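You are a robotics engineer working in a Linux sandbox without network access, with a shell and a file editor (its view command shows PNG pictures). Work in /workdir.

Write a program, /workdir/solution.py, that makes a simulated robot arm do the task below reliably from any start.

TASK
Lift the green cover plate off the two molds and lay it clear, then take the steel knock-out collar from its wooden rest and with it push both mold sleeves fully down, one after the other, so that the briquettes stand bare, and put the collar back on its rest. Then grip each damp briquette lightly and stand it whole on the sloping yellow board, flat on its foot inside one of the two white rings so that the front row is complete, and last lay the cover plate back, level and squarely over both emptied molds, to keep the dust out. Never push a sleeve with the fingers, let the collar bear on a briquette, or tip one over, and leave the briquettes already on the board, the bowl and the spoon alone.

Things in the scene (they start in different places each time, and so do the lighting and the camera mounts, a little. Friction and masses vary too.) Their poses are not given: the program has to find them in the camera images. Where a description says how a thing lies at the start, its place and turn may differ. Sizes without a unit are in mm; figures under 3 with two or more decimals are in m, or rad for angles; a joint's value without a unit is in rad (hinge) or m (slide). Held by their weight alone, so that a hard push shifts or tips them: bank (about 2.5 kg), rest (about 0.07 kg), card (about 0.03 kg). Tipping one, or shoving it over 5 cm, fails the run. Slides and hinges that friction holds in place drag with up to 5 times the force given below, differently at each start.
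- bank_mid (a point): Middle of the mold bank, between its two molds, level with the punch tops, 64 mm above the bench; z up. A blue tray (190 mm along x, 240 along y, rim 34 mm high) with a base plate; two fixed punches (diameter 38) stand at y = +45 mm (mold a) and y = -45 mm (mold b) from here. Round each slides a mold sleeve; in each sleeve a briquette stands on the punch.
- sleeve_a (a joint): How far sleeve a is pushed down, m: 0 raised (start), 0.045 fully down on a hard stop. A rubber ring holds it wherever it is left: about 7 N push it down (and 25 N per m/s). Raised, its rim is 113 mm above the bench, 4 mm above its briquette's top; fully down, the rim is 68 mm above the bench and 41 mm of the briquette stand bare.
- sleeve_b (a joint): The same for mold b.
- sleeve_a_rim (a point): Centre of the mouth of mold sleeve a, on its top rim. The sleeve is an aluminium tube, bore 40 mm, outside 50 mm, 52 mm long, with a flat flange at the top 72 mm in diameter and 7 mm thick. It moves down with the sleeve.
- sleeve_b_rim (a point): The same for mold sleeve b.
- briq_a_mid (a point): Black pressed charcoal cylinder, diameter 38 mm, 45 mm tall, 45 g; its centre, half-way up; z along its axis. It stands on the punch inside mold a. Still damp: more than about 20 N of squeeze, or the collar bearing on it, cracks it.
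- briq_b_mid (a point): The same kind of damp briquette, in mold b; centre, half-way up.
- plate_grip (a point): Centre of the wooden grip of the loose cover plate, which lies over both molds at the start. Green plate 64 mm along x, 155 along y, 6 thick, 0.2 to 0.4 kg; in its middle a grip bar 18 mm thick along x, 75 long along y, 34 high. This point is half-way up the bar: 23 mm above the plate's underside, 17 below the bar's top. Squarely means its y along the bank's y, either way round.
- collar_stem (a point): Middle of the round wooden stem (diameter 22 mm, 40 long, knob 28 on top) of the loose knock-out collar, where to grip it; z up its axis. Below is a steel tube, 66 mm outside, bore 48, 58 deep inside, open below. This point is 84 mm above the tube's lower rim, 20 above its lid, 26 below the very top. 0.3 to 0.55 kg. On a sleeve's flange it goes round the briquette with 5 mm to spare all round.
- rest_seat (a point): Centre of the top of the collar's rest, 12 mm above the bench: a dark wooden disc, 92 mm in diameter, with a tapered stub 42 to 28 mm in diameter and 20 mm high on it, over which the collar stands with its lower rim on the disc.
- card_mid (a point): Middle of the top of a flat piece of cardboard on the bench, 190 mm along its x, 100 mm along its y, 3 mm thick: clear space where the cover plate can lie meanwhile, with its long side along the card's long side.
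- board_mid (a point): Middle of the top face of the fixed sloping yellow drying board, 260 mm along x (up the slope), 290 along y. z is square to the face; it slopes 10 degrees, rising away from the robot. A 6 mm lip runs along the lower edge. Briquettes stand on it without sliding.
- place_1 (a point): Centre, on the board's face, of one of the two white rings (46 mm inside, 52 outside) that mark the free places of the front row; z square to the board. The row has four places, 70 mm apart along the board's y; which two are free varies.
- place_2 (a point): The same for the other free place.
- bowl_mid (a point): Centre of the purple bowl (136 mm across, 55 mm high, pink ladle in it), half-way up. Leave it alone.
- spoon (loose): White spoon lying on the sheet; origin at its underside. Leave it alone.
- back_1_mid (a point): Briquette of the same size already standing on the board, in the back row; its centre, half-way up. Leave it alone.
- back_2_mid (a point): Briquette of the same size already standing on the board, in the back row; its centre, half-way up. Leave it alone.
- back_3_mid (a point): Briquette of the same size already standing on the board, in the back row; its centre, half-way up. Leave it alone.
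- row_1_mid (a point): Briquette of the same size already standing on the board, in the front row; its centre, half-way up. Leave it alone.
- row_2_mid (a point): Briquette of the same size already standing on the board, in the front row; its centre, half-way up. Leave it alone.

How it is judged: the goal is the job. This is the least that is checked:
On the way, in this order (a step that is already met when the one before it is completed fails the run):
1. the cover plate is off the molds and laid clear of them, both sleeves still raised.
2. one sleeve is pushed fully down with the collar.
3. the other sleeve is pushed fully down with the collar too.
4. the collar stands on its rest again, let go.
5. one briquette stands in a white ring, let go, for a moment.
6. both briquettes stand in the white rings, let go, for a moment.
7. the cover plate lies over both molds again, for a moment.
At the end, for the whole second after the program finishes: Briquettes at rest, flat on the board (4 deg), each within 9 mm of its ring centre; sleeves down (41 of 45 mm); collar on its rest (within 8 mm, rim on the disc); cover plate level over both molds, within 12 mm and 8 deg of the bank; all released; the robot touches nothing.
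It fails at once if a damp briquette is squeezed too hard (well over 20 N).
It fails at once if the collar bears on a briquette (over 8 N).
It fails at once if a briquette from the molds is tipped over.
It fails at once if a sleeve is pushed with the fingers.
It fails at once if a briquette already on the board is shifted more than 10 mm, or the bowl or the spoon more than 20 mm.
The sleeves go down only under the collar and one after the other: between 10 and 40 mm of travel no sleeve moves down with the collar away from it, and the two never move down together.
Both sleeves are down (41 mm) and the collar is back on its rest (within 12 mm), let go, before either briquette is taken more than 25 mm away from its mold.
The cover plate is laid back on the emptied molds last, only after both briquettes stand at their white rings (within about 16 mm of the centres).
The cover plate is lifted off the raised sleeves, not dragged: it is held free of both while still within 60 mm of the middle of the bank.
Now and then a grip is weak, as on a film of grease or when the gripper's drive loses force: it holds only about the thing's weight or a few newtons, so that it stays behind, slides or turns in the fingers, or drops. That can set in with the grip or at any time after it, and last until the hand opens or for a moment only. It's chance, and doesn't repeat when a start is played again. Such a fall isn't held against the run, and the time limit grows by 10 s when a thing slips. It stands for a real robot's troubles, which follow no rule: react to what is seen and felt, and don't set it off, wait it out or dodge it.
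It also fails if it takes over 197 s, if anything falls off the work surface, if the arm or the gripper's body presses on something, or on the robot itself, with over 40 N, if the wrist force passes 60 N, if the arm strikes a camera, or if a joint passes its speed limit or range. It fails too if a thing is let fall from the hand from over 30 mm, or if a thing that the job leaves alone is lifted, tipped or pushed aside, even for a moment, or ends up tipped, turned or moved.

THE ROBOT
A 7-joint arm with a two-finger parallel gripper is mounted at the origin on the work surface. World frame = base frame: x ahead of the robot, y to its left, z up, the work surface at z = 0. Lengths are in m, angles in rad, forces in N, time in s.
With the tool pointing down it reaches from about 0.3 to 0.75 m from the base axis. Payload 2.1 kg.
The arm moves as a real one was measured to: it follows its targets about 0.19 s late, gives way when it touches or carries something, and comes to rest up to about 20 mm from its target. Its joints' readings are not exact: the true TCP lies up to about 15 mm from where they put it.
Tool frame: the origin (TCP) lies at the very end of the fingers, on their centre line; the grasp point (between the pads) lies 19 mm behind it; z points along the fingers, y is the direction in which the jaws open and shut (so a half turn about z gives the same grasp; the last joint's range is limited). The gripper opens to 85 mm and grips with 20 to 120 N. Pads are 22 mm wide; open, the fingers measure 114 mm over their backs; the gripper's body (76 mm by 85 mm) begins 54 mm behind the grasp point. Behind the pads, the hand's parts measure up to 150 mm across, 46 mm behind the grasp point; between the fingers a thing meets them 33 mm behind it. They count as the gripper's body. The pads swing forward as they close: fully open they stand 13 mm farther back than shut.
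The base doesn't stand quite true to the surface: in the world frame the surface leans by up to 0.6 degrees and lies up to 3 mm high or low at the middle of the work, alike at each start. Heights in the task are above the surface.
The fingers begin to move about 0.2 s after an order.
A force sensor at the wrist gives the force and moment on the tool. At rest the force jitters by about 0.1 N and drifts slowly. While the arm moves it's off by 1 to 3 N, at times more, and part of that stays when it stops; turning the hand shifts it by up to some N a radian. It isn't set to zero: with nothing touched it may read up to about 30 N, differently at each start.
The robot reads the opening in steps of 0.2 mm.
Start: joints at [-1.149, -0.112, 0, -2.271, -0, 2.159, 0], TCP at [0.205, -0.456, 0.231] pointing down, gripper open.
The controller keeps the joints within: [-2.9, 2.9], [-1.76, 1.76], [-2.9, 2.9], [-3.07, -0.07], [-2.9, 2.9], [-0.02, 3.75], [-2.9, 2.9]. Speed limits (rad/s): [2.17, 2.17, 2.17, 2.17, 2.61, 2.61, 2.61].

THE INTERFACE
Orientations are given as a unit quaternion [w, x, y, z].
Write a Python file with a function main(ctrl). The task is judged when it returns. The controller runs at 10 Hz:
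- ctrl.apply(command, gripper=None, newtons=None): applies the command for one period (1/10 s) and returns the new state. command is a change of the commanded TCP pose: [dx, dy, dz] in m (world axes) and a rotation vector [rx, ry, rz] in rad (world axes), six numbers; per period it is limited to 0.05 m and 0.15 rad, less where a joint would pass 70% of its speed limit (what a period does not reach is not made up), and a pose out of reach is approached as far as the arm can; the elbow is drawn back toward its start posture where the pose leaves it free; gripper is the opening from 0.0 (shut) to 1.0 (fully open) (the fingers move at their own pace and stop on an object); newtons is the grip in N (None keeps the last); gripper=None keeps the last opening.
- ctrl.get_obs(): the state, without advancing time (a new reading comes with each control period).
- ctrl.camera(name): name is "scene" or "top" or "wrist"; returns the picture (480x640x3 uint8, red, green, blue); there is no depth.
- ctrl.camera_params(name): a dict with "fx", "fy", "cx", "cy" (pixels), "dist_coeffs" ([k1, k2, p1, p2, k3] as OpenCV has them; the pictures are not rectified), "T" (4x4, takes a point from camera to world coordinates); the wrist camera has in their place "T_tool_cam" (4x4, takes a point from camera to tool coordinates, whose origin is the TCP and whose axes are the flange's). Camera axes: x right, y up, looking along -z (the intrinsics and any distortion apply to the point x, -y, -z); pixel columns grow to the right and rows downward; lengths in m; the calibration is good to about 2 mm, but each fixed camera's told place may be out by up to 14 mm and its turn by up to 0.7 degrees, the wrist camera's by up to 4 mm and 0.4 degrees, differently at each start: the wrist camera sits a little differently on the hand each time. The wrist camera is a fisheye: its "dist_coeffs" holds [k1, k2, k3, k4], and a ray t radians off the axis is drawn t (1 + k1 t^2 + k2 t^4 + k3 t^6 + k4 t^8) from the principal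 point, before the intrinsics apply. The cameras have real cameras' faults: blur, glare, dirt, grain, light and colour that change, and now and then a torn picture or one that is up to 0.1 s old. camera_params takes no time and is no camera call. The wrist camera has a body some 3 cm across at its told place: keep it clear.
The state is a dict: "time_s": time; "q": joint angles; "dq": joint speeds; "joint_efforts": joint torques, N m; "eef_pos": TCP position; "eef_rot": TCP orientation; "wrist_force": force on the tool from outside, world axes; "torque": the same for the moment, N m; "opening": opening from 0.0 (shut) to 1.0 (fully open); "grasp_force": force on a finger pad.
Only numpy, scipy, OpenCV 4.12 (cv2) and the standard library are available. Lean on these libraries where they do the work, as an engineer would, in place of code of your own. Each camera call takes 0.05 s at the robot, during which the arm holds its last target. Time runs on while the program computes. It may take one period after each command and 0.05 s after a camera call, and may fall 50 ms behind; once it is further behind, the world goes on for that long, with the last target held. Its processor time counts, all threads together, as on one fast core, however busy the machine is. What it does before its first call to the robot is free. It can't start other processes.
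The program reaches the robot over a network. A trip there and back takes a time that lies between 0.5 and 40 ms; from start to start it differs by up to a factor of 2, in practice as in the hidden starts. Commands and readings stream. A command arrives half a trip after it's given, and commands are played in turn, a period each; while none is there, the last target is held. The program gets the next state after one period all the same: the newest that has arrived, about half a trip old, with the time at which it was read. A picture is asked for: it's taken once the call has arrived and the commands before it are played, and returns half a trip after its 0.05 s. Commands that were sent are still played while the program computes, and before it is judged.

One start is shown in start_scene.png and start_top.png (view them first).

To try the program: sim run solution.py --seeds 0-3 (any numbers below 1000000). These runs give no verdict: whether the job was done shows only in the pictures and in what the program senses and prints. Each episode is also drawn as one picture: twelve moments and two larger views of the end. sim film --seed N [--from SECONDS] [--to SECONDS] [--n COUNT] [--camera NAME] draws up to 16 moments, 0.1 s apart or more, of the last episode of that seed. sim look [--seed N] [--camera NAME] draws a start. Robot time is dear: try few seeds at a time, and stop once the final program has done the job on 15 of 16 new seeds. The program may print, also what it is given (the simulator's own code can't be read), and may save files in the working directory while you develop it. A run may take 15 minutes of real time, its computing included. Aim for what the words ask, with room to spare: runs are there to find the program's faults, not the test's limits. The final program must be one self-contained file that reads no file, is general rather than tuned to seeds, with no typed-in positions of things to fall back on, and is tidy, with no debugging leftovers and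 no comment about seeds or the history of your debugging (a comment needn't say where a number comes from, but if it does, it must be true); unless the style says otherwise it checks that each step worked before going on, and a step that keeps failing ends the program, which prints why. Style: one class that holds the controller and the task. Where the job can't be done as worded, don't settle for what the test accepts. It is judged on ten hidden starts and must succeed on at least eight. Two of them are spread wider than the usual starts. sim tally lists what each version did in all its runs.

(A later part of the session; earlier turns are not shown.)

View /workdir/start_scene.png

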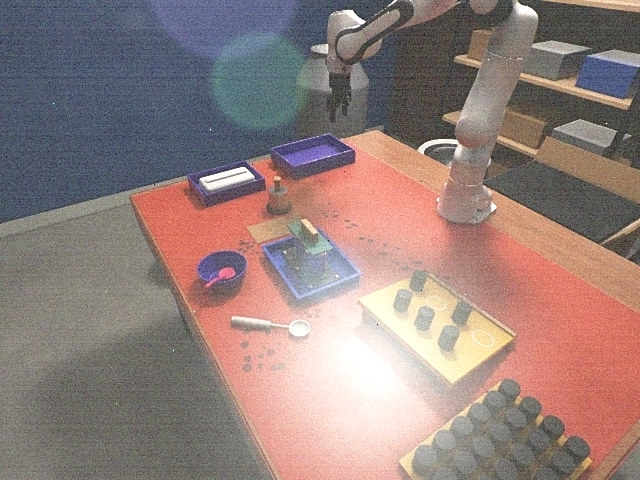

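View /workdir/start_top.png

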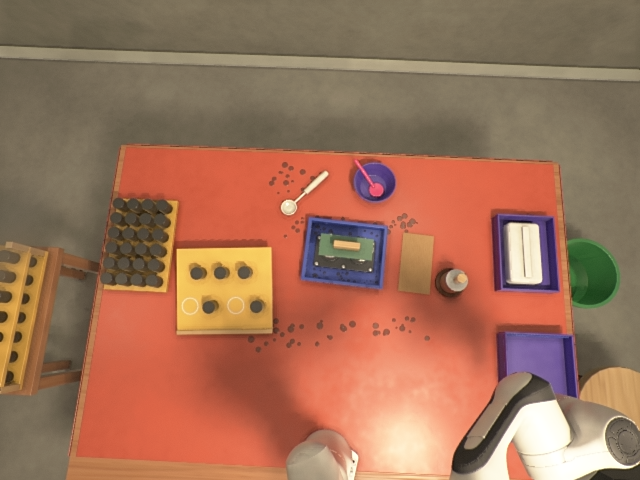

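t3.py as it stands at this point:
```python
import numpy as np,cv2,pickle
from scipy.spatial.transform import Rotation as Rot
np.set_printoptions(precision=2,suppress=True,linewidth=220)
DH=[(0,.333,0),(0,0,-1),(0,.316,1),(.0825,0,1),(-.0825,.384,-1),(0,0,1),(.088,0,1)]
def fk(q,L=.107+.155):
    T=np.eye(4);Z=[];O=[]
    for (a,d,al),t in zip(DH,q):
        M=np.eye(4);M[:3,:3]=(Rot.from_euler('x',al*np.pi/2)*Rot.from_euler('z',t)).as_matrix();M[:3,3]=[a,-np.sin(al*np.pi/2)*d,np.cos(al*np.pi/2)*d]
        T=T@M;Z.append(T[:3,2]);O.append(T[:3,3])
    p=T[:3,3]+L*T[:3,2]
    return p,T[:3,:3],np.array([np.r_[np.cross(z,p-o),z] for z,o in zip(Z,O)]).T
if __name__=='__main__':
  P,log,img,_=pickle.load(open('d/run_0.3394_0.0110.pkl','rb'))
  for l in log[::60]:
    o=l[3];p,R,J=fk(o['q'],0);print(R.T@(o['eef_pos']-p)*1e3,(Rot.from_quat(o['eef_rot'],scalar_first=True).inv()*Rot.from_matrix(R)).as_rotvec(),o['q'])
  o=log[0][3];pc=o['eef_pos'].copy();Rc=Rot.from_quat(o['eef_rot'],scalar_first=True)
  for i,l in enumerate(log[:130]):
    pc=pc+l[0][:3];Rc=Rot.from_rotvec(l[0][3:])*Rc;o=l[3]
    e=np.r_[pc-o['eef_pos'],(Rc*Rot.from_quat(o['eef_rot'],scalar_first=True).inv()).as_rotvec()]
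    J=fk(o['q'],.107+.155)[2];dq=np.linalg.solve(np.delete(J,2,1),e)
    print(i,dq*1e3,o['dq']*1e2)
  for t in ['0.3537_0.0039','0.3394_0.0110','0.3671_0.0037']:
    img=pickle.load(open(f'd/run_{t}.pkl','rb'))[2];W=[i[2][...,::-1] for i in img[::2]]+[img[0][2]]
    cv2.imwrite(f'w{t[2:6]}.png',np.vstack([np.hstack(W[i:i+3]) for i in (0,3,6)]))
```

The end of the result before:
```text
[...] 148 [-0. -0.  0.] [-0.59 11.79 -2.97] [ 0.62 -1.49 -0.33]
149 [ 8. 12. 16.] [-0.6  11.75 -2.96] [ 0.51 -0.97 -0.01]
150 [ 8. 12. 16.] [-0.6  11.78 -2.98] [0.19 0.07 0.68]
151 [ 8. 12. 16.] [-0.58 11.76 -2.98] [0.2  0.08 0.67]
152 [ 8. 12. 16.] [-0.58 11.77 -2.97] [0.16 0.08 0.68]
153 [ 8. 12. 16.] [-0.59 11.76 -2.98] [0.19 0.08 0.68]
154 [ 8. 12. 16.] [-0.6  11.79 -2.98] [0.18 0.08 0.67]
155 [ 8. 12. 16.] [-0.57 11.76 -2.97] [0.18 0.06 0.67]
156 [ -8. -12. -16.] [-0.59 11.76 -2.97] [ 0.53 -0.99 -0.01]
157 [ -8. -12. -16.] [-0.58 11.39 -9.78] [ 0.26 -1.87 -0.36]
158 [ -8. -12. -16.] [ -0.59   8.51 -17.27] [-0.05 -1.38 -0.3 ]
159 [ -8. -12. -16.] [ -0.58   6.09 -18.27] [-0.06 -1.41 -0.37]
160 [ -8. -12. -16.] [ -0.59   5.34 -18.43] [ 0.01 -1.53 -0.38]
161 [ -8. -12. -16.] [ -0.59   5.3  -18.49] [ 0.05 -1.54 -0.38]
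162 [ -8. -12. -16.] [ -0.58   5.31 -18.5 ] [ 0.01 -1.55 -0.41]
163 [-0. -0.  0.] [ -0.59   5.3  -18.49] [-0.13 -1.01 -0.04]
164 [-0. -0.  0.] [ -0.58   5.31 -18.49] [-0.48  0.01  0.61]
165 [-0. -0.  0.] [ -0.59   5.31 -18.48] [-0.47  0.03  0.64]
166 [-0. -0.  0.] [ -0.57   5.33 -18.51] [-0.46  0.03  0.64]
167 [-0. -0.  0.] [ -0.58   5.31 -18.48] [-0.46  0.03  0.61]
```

```bash
cd /workdir; cat > t5.py <<'E'
from t3 import *
P,log,img,n=pickle.load(open('d/run_0.3431_0.0277.pkl','rb'))
L=log[n[0]:]
for a,b,c in [(148,149,153),(162,163,166),(64,65,66),(78,79,80)]:
    o=L[a][3];J=fk(o['q'],.2804)[2];dq=np.linalg.pinv(J)@L[b][0]
    print('meas',L[c][3]['joint_efforts']-o['joint_efforts'],(L[c][3]['q']-o['q'])*1e3)
    for Lf in(.107,.2804):
      Jf=fk(o['q'],Lf)[2]
      for kx in(400,750):
        K=np.diag([40,30,50,25,35,25,10])+Jf.T@np.diag([kx]*3+[15]*3)@Jf
        print(Lf,kx,K@dq)
E
python3 t5.py
```

```text
meas [-0.04 -0.44  0.    1.57  0.07  1.01 -0.03] [-0.02 -0.   -0.01 -0.02 -0.01 -0.    0.02]
0.107 400 [-0.02 -0.48 -0.01  1.56  0.07  1.01 -0.01]
0.107 750 [-0.03 -0.85 -0.02  2.4   0.07  1.27 -0.01]
0.2804 400 [ 0.03 -1.03  0.04  2.53  0.09  1.76 -0.01]
0.2804 750 [ 0.06 -1.87  0.08  4.22  0.1   2.69 -0.01]
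meas [-0.04 -0.47 -0.05  1.58  0.05  1.05 -0.05] [-0.01  0.01 -0.01  0.03  0.02 -0.01 -0.01]
0.107 400 [-0.02 -0.51 -0.01  1.58  0.07  1.   -0.01]
0.107 750 [-0.03 -0.9  -0.02  2.43  0.07  1.27 -0.01]
0.2804 400 [ 0.03 -1.04  0.04  2.54  0.09  1.75 -0.01]
0.2804 750 [ 0.06 -1.9   0.07  4.24  0.1   2.68 -0.01]
meas [ 1.78 -0.01  1.65  0.02  0.96 -0.02  0.43] [ 0.02 -0.    1.08 -0.   -0.   -0.01 -0.01]
0.107 400 [ 2.29 -0.    2.39 -0.01  0.94  0.    0.3 ]
0.107 750 [ 4.15 -0.    4.22 -0.01  1.06 -0.01  0.3 ]
0.2804 400 [ 2.82 -0.01  2.99  0.01  1.64 -0.    0.3 ]
0.2804 750 [ 5.14 -0.01  5.35  0.02  2.37 -0.02  0.3 ]
meas [ 1.46 -0.01  1.25 -0.01  0.98  0.01  0.44] [-0.    0.01  1.94 -0.01 -0.01  0.   -0.01]
0.107 400 [ 2.29 -0.02  2.38 -0.03  0.94 -0.01  0.3 ]
0.107 750 [ 4.15 -0.03  4.22 -0.04  1.06 -0.02  0.3 ]
0.2804 400 [ 2.82 -0.01  2.99 -0.04  1.64 -0.03  0.3 ]
0.2804 750 [ 5.14 -0.02  5.35 -0.06  2.37 -0.05  0.3 ]
```

```bash
cd /workdir; cat > p1.py <<'E'
"""Knock two damp briquettes out of their molds and stand them on the drying board.

The top camera finds every thing roughly. The wrist camera then measures it, by fitting its known
outline to the pictures, in the frame of the arm's own readings close to where the hand will work,
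so that the readings' errors cancel. Heights are found by touch.
"""
from collections import deque
from itertools import product
from types import SimpleNamespace

import cv2
import numpy as np
from scipy.optimize import least_squares
from scipy.spatial.transform import Rotation

# ---------------------------------------------------------------- poses (4x4 matrices)


def pose(position=(0, 0, 0), turn=(0, 0, 0)):
    """Pose from a position and a rotation vector."""
    result = np.eye(4)
    result[:3, :3] = cv2.Rodrigues(np.array(turn, float))[0]
    result[:3, 3] = position
    return result


def at(x=0.0, y=0.0, z=0.0, yaw=0.0):
    return pose((x, y, z), (0, 0, yaw))


def moved(start, twist):
    """The pose shifted, and turned about its own origin, by a twist in world axes."""
    result = pose(start[:3, 3] + twist[:3], twist[3:])
    result[:3, :3] = result[:3, :3] @ start[:3, :3]
    return result


def twist_between(start, end):
    turn = Rotation.from_matrix(end[:3, :3] @ start[:3, :3].T).as_rotvec()
    return np.r_[end[:3, 3] - start[:3, 3], turn]


def transform(frame, points):
    return points @ frame[:3, :3].T + frame[:3, 3]


def yaw_of(frame):
    return np.arctan2(frame[1, 0], frame[0, 0])


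def raised(frame, height):
    return at(z=height) @ frame


inv = np.linalg.inv
DOWN = pose(turn=(np.pi, 0, 0))

# ---------------------------------------------------------------- outlines of the things

# How the colour (red, green, blue) changes when an edge is crossed outwards.
ANY, BLUE, GREEN, WOOD, YELLOW = (0, 0, 0), (.7, 0, -.7), (.4, -.8, .4), (-.9, 0, .4), (0, -.8, .6)
DARK, PALE, WHITE, HOLE = (.58, .58, .58), (0, -.5, -.85), (0, 0, -1), (0, 0, 1)


def disc(radius, top, colour, bottom=None, x=0.0, y=0.0, solid=False):
    """Round upright prism. Where its side shows, its edge lies at `bottom`."""
    angle = np.linspace(0, 2 * np.pi, int(16 + 700 * radius), endpoint=False)
    normals = np.c_[np.cos(angle), np.sin(angle)]
    return SimpleNamespace(
        points=radius * normals + (x, y), normals=normals, colour=colour, solid=solid,
        top=top, bottom=top if bottom is None else bottom,
        distance=lambda p: np.linalg.norm(p - (x, y), axis=-1) - radius)


def slab(length, width, top, colour, bottom=None, solid=False, sides=(0, 1, 2, 3)):
    """Rectangular upright prism, with edges on the given sides (+x, +y, -x, -y)."""
    half = np.array([length, width]) / 2
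    points, normals = [], []
    for normal in np.array([(1, 0), (0, 1), (-1, 0), (0, -1)])[list(sides)]:
        along = normal[::-1] * half
        share = np.linspace(-.85, .85, int(3 + 200 * np.abs(along).sum()))
        points += [normal * half + s * along for s in share]
        normals += [normal] * len(share)
    return SimpleNamespace(
        points=np.array(points), normals=np.array(normals), colour=colour, solid=solid,
        top=top, bottom=top if bottom is None else bottom,
        distance=lambda p: (np.abs(p) - half).max(axis=-1))


def hidden(points, eye, parts):
    """Which points lie behind one of the solid parts, seen from an eye above them."""
    result = np.zeros(len(points), bool)
    for part in parts:
        if part.solid:
            for level in np.linspace(part.bottom, part.top, 4):
                share = (level - points[:, 2:]) / (eye[2] - points[:, 2:])
                crossing = (points + share * (eye - points))[:, :2]
                result |= (level > points[:, 2] + .003) & (part.distance(crossing) < .002)
    return result


# ---------------------------------------------------------------- fitting outlines to pictures


def make_view(pictures, params, mount, frame, opening=None):
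    """A camera's median picture, as colour gradients, with the camera's model and pose."""
    picture = np.median(pictures, axis=0).astype(np.float32)
    smooth = cv2.GaussianBlur(picture, (0, 0), 1.1)
    return SimpleNamespace(
        picture=smooth, frame=frame, mount=mount, opening=opening, load=None,
        gradient=[cv2.Sobel(smooth, -1, *order, scale=1 / 8) for order in ((1, 0), (0, 1))],
        matrix=np.array([[params["fx"], 0, params["cx"]], [0, params["fy"], params["cy"]], [0, 0, 1]]),
        distortion=np.array(params["dist_coeffs"], float))


def project(view, points, mount_error=np.zeros(6)):
    """Pixels of world points."""
    local = transform(inv(view.frame @ moved(view.mount, mount_error) @ DOWN), points)
    lens = cv2.fisheye if len(view.distortion) == 4 else cv2
    return lens.projectPoints(local[:, None], np.zeros(3), np.zeros(3), view.matrix, view.distortion)[0][:, 0]


def sample(image, pixels):
    return cv2.remap(image, pixels.astype(np.float32), None, cv2.INTER_LINEAR)


def behind_hand(view, points):
    """Which world points the fingers, the hand or its load hide from the wrist camera."""
    if view.opening is None:
        return np.zeros(len(points), bool)
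    eye, local = view.mount[:3, 3], transform(inv(view.frame), points)
    share = (-.011 - eye[0]) / np.maximum(local[:, :1] - eye[0], 1e-6)
    _, y, z = (eye + share * (local - eye)).T
    result = (share[:, 0] < 1) & (z < -.008) & ((np.abs(y) > view.opening / 2 - .008) | (z < -.06))
    if view.load is not None:
        parts, frame = view.load
        result |= hidden(transform(inv(frame), local), transform(inv(frame), eye), parts)
    return result


def visible_edges(view, parts, frame, mount_error=np.zeros(6)):
    """Edge points of a thing that a view can show: own coordinates, pixels, image normals, colours."""
    eye = transform(inv(frame) @ view.frame, view.mount[:3, 3])
    points, tangents, colours = [], [], []
    for part in parts:
        if part.colour is not None:
            facing = ((eye[:2] - part.points) * part.normals).sum(axis=1) > 0
            own = np.c_[part.points, np.where(facing, part.bottom, part.top)]
            shown = ~hidden(own, eye, [other for other in parts if other is not part])
            points.append(own[shown])
            tangents.append(np.cross((0, 0, 1), np.c_[part.normals, 0 * facing])[shown])
            colours.append(np.tile(part.colour, (shown.sum(), 1)))
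    points, tangents, colours = map(np.concatenate, (points, tangents, colours))
    world = transform(frame, points)
    pixels = project(view, world, mount_error)
    along = project(view, transform(frame, points + 1e-4 * tangents), mount_error) - pixels
    normals = np.c_[-along[:, 1], along[:, 0]] / np.linalg.norm(along, axis=1)[:, None]
    inside = ((pixels > 12) & (pixels < np.array(view.picture.shape[1::-1]) - 12)).all(axis=1)
    keep = inside & ~behind_hand(view, world)
    return SimpleNamespace(view=view, points=points[keep], pixels=pixels[keep],
                           normals=normals[keep], colours=colours[keep])


def edge_strength(edges, pixels):
    """How strongly the expected colour change shows at pixels (edge point, candidate, 2)."""
    change = sum(sample(edges.view.gradient[axis], pixels) * edges.normals[:, None, axis:axis + 1].astype("f4")
                 for axis in (0, 1))
    strength = np.einsum("ijk,ik->ij", change, edges.colours.astype("f4"))
    unsigned = ~edges.colours.any(axis=1)
    strength[unsigned] = np.linalg.norm(change[unsigned], axis=2)
    return np.maximum(strength, 0)


def search(views, parts, guess, reach):
    """The pose within `reach` (sideways, in height, in yaw) of the guess that shows most edges."""
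    def steps(limit, step):
        return np.arange(-int(limit / step), int(limit / step) + 1) * step

    across = np.array(list(product(steps(reach[0], .003), repeat=2)))
    layers = list(product(steps(reach[1], .007), steps(reach[2], .04)))
    score = np.zeros((len(layers), len(across)))
    for view in views:
        edges = visible_edges(view, parts, guess)
        if len(edges.points):
            points = edges.points
            slopes = np.stack([project(view, transform(guess, points) + 1e-3 * axis) - edges.pixels
                               for axis in np.eye(3)[:2]], axis=1) * 1e3
            shifts = (across @ slopes).astype("f4")
            for row, (height, yaw) in enumerate(layers):
                centre = project(view, transform(raised(guess, height) @ at(yaw=yaw), points))
                strength = edge_strength(edges, centre[:, None].astype("f4") + shifts)
                score[row] += (strength / (strength + 6)).sum(axis=0)
    row, column = np.unravel_index(score.argmax(), score.shape)
    return at(*across[column], layers[row][0]) @ guess @ at(yaw=layers[row][1])


def match_edges(edges, span):
    """Offset along each normal, in pixels, to the strongest nearby edge, and a weight for it."""
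    offsets = np.arange(-span, span + .01, .25)
    strength = edge_strength(edges, edges.pixels[:, None] + offsets[:, None] * edges.normals[:, None])
    peak = np.zeros_like(strength)
    crest = (strength[:, 1:-1] >= strength[:, :-2]) & (strength[:, 1:-1] > strength[:, 2:])
    peak[:, 1:-1] = strength[:, 1:-1] * crest
    best = (peak * np.exp(-.5 * (offsets / span) ** 2)).argmax(axis=1)
    height = peak[np.arange(len(best)), best]
    return offsets[best], height ** 2 / (height ** 2 + 3.0 ** 2)


def fit(views, parts, guess, spread, reach=None, mount_spread=None):
    """Fit a thing's outline to the views. `spread` is the guess's uncertainty, as a twist.

    With `mount_spread` the error of the camera's mount is estimated too. The result's `support`
    is the share of the visible outline that was found where the fitted pose puts it.
    """
    scale = np.r_[spread, np.zeros(6) if mount_spread is None else mount_spread]
    free = scale > 0

    def unpack(values):
        twist = np.zeros(12)
        twist[free] = values * scale[free]
        return moved(guess, twist[:6]), twist[6:]

    def matches(values, span):
        found = [visible_edges(view, parts, *unpack(values)) for view in views]
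        return [(edges, *match_edges(edges, span)) for edges in found if len(edges.points)]

    def residuals(values, targets):
        frame, mount_error = unpack(values)
        result = [values]
        for edges, offset, weight in targets:
            shift = project(edges.view, transform(frame, edges.points), mount_error) - edges.pixels
            result.append(weight * ((shift * edges.normals).sum(axis=1) - offset))
        return np.concatenate(result)

    start = guess if reach is None else search(views, parts, guess, reach)
    values = np.r_[twist_between(guess, start), np.zeros(6)][free] / scale[free]
    for span in (6, 4, 3, 2.5):
        targets = [(edges, offset, .6 * weight / (1 + (2 * offset / span) ** 2))
                   for edges, offset, weight in matches(values, span)]
        values = least_squares(residuals, values, args=(targets,), max_nfev=2).x
    agree = [(np.abs(offset) < 1.5) * weight for _, offset, weight in matches(values, 3)]
    frame, mount_error = unpack(values)
    return SimpleNamespace(pose=frame, mount_error=mount_error,
                           support=np.concatenate(agree).mean() if agree else 0.0)


# ---------------------------------------------------------------- rough search from above

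CELL = .006
GRID = np.stack(np.meshgrid(np.arange(.1, .95, CELL), np.arange(-.72, .72, CELL), indexing="ij"), axis=-1)


def plan(view, image, height):
    """An image from a fixed camera, redrawn on the grid as if all of it lay at one height."""
    to_camera = inv(view.frame @ view.mount @ DOWN)[:3]
    to_world = np.array([[0, CELL, GRID[0, 0, 0]], [CELL, 0, GRID[0, 0, 1]], [0, 0, height], [0, 0, 1]])
    return cv2.warpPerspective(
        cv2.undistort(image, view.matrix, view.distortion), view.matrix @ to_camera @ to_world,
        GRID.shape[1::-1], flags=cv2.INTER_LINEAR | cv2.WARP_INVERSE_MAP, borderMode=cv2.BORDER_REPLICATE)


def contrast(image, part, yaw=0.0, border=.018):
    """Normalised contrast between the inside of a part's outline and its surround, at each cell."""
    size = int((np.linalg.norm(part.points, axis=1).max() * 1.1 + border) / CELL) + 1
    cells = np.moveaxis(np.mgrid[-size:size + 1, -size:size + 1], 0, -1) * CELL
    distance = part.distance(cells @ at(yaw=yaw)[:2, :2])
    inner, outer = (distance < 0) & (distance > -1.5 * border), (distance >= 0) & (distance < border)
    inner, outer = inner / inner.sum() / 2, outer / outer.sum() / 2
    variance = cv2.filter2D(image ** 2, -1, inner + outer) - cv2.filter2D(image, -1, inner + outer) ** 2
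    return cv2.filter2D(image, -1, inner - outer) / np.sqrt(np.maximum(variance, 0) + 1e-4)


def best_cell(scores, yaws, allowed):
    """Pose on the bench and score of the best allowed cell in a stack of score maps."""
    scores = np.where(allowed, scores, -np.inf)
    layer, row, column = np.unravel_index(scores.argmax(), scores.shape)
    return at(*GRID[row, column], yaw=yaws[layer]), scores.max()


def distance_from(frame):
    return np.linalg.norm(GRID - frame[:2, 3], axis=-1)

E
cat > t6.py <<'E'
from p1 import *
import pickle,time
np.set_printoptions(precision=1,suppress=True,linewidth=200)
def tool(o):
    return pose(o['eef_pos'],Rotation.from_quat(o['eef_rot'],scalar_first=True).as_rotvec())
def show(T): return np.r_[T[:3,3]*1e3,np.degrees(Rotation.from_matrix(T[:3,:3]).as_euler('xyz'))]
def draw(v,parts,T,me=np.zeros(6),S=3,size=300):
    e=visible_edges(v,parts,T,me);im=cv2.resize(v.picture.astype('u1')[...,::-1],None,fx=S,fy=S,interpolation=2)
    if not len(e.points): return im[:size*S,:size*S]
    o,w=match_edges(e,3)
    for p,oo,ww in zip(e.pixels,o,w): cv2.circle(im,tuple(((p+.5)*S-.5).round().astype(int).tolist()),1,(0,255,0) if abs(oo)<1.5 and ww>.5 else (255,0,255),-1)
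    c=np.clip((e.pixels.min(0)+e.pixels.max(0))/2-size/2,0,[640-size,480-size]).astype(int)*S
    return im[c[1]:c[1]+size*S,c[0]:c[0]+size*S]
def sheet(I,n,name):
    I=I+[I[0]*0]*(-len(I)%n);cv2.imwrite(name,np.vstack([np.hstack(I[i:i+n]) for i in range(0,len(I),n)]))
if __name__=='__main__':
  L={'0.3537_0.0039':[(.57,-.166,-.21),(.47,.238,.1),(.494,-.386),(.314,-.298)],'0.3394_0.0110':[(.55,-.066,-.05),(.554,.302,.1),(.538,-.33),(.386,-.31)],'0.3671_0.0037':[(.514,-.034,.1),(.614,.338,0),(.582,-.414),(.43,-.414)]}
  PLATE=[slab(.064,.155,.006,GREEN,0,True),slab(.018,.075,.04,WOOD,.006,True)]
  TRAY=[slab(.19,.24,.034,BLUE,0),slab(.064,.155,.119,None,.113,True)]
  COLLAR=[disc(.033,.064,PALE),disc(.014,.11,ANY,.104,solid=True),disc(.011,.104,None,.064,solid=True)]
  BOARD=[slab(.26,.29,0,YELLOW,sides=(0,1,3))]
  I=[];B=[]
  for t,(bk,bd,cd,co) in L.items():
    P,log,img,_=pickle.load(open(f'd/run_{t}.pkl','rb'))
    V=[make_view([img[i][2],img[i+1][2]],P['wrist'],P['wrist']['T_tool_cam'],tool(img[i][1]),.085) for i in range(0,16,2)]
    sp=[.02,.02,.015,.015,.015,.1]
    for nm,parts,g,ids in [('plate',PLATE,at(*bk[:2],.113,bk[2]),(3,4)),('tray',TRAY,at(*bk[:2],0,bk[2]),(3,4)),('collar',COLLAR,at(*co,.012),(0,1,2)),('board',BOARD,at(*bd[:2],.04,bd[2])@pose(turn=(0,-.1745,0)),(5,6,7))]:
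      for vs in [[i] for i in ids]+[ids]:
        t0=time.time();r=fit([V[i] for i in vs],parts,g,sp[:5]+[0 if nm=='collar' else .1],(.03,.015,0 if nm=='collar' else .05),mount_spread=[.003]*3+[.005]*3 if len(vs)>1 and nm!='board' else None)
        print(nm,vs,show(r.pose),round(r.support,2),r.mount_error*1e3,round(time.time()-t0,2))
      I+=[draw(V[i],parts,r.pose,r.mount_error,2,220) for i in ids[:2 if nm=='collar' else 1]] if nm!='board' else []
    for i in (5,6,7):
      r=fit([V[i]],BOARD,r.pose,sp)
      x,y=np.mgrid[-150:150:.5,-160:160:.5]/1e3
      px=project(V[i],transform(r.pose,np.c_[x.ravel(),y.ravel(),0*x.ravel()])).reshape(x.shape+(2,))
      im=sample(V[i].picture,px).astype('u1')[...,::-1].copy()
      for yy in(-105,-35,35,105): cv2.circle(im,((yy+160)*2,(150-70)*2),49,(255,0,0),1)
      B.append(im)
  sheet(I,4,'m1.png');sheet(B,3,'m2.png')
E
python3 t6.py
```

View /workdir/m1.png

View /workdir/m2.png

```text
plate [3] [ 573.7 -173.7  122.3   -0.4    0.4  -13.4] 0.74 [0. 0. 0. 0. 0. 0.] 0.07
plate [4] [ 572.3 -171.7  120.     0.    -0.2  -14. ] 0.23 [0. 0. 0. 0. 0. 0.] 0.06
plate (3, 4) [ 571.9 -174.1  121.7   -0.4    0.3  -13.7] 0.48 [-1.7  0.8  0.3  0.8 -0.2  0.2] 0.13
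tray [3] [ 578.4 -182.8   12.8    0.1   -0.5  -13.6] 0.9 [0. 0. 0. 0. 0. 0.] 0.07
tray [4] [ 577.4 -181.2   10.    -0.2    0.   -13.6] 0.86 [0. 0. 0. 0. 0. 0.] 0.06
tray (3, 4) [ 576.8 -182.4   11.    -0.    -0.2  -13.5] 0.87 [-1.  -0.3  0.4 -0.4 -2.2 -0. ] 0.14
collar [0] [ 312.  -305.3   29.9   -0.    -0.     0. ] 0.6 [0. 0. 0. 0. 0. 0.] 0.05
collar [1] [ 310.8 -305.    25.5   -0.1    0.3   -0. ] 0.58 [0. 0. 0. 0. 0. 0.] 0.05
collar [2] [ 319.6 -307.1   25.3    0.1    0.2    0. ] 0.75 [0. 0. 0. 0. 0. 0.] 0.04
collar (0, 1, 2) [ 312.6 -305.3   20.4    0.2    0.2    0. ] 0.37 [ 0.  -0.1  0.4  1.1 -2.5 -1.7] 0.11
board [5] [472.3 232.   42.3   0.4  -9.6   6. ] 0.66 [0. 0. 0. 0. 0. 0.] 0.06
board [6] [474.3 234.6  42.9   0.4  -9.8   6.2] 0.92 [0. 0. 0. 0. 0. 0.] 0.04
board [7] [470.1 227.8  43.1  -0.  -10.    5.8] 0.3 [0. 0. 0. 0. 0. 0.] 0.07
board (5, 6, 7) [461.9 238.6  57.1   0.3  -9.2   6. ] 0.49 [0. 0. 0. 0. 0. 0.] 0.15
plate [3] [561.  -74.8 118.9  -0.4  -0.5  -4.7] 0.74 [0. 0. 0. 0. 0. 0.] 0.07
plate [4] [558.9 -74.7 118.1  -0.2  -0.3  -4.4] 0.77 [0. 0. 0. 0. 0. 0.] 0.06
plate (3, 4) [559.9 -75.9 118.1  -0.5  -0.6  -4.6] 0.75 [-0.9  1.2  0.2  0.3 -1.1  0.2] 0.14
tray [3] [558.5 -74.7  24.    0.2  -0.7  -4.5] 0.94 [0. 0. 0. 0. 0. 0.] 0.08
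tray [4] [558.6 -77.9  24.2  -0.8  -0.2  -4.6] 0.92 [0. 0. 0. 0. 0. 0.] 0.07
tray (3, 4) [560.2 -76.3  23.5  -0.4  -0.9  -4.5] 0.94 [ 1.3  1.3  1.  -1.2  1.   0. ] 0.14
collar [0] [ 386.9 -319.6   22.4    0.    -0.1   -0. ] 0.83 [0. 0. 0. 0. 0. 0.] 0.04
collar [1] [ 387.2 -320.    19.4   -0.2   -0.1    0. ] 0.81 [0. 0. 0. 0. 0. 0.] 0.04
collar [2] [ 390.2 -318.2   23.8    0.1    0.     0. ] 0.68 [0. 0. 0. 0. 0. 0.] 0.05
collar (0, 1, 2) [ 387.4 -319.4   18.    -0.2   -0.     0. ] 0.7 [-0.  -0.2  0.4  0.7 -1.9 -4.4] 0.13
board [5] [554.7 300.7  56.6   0.  -10.4   4.3] 0.88 [0. 0. 0. 0. 0. 0.] 0.08
board [6] [564.6 297.7  46.8   0.  -10.    4.3] 0.79 [0. 0. 0. 0. 0. 0.] 0.04
board [7] [549.9 299.8  54.5  -0.  -10.3   4.6] 0.88 [0. 0. 0. 0. 0. 0.] 0.05
board (5, 6, 7) [555.3 300.4  55.9   0.2 -10.3   4.3] 0.87 [0. 0. 0. 0. 0. 0.] 0.13
plate [3] [510.7 -45.1 117.4  -0.4  -0.2   5.4] 0.78 [0. 0. 0. 0. 0. 0.] 0.07
plate [4] [508.  -46.4 123.4  -0.    0.2   5.3] 0.52 [0. 0. 0. 0. 0. 0.] 0.05
plate (3, 4) [510.1 -46.9 118.   -0.5   0.2   5.3] 0.64 [-0.2  1.5  0.2 -1.3 -0.8  0.2] 0.13
tray [3] [508.5 -45.1  23.2   0.2  -0.4   5.6] 0.98 [0. 0. 0. 0. 0. 0.] 0.06
tray [4] [509.5 -50.1  24.4  -0.2  -0.    5.7] 0.88 [0. 0. 0. 0. 0. 0.] 0.06
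tray (3, 4) [511.6 -47.2  22.9  -0.   -0.4   5.6] 0.93 [ 2.3  1.6  0.9 -2.4  1.6  0.1] 0.12
collar [0] [ 419.9 -435.6   17.4   -0.5   -0.1    0. ] 0.91 [0. 0. 0. 0. 0. 0.] 0.03
collar [1] [ 420.6 -435.4   15.3   -0.4   -0.     0. ] 0.73 [0. 0. 0. 0. 0. 0.] 0.03
collar [2] [ 421.4 -432.9   17.5   -0.5    0.1   -0. ] 0.88 [0. 0. 0. 0. 0. 0.] 0.03
collar (0, 1, 2) [ 420.7 -434.3   15.    -0.4    0.1   -0. ] 0.79 [ 0.3 -0.4  0.   0.4 -0.6 -8.9] 0.14
board [5] [591.5 328.4  56.5  -0.1 -10.   -0.9] 0.81 [0. 0. 0. 0. 0. 0.] 0.06
board [6] [605.7 321.9  39.8   0.1  -9.9  -0.7] 0.77 [0. 0. 0. 0. 0. 0.] 0.04
board [7] [594.1 330.8  55.5  -0.2 -10.2  -0.9] 0.79 [0. 0. 0. 0. 0. 0.] 0.04
board (5, 6, 7) [592.5 328.3  55.7   0.5  -9.7  -0.6] 0.66 [0. 0. 0. 0. 0. 0.] 0.14
```

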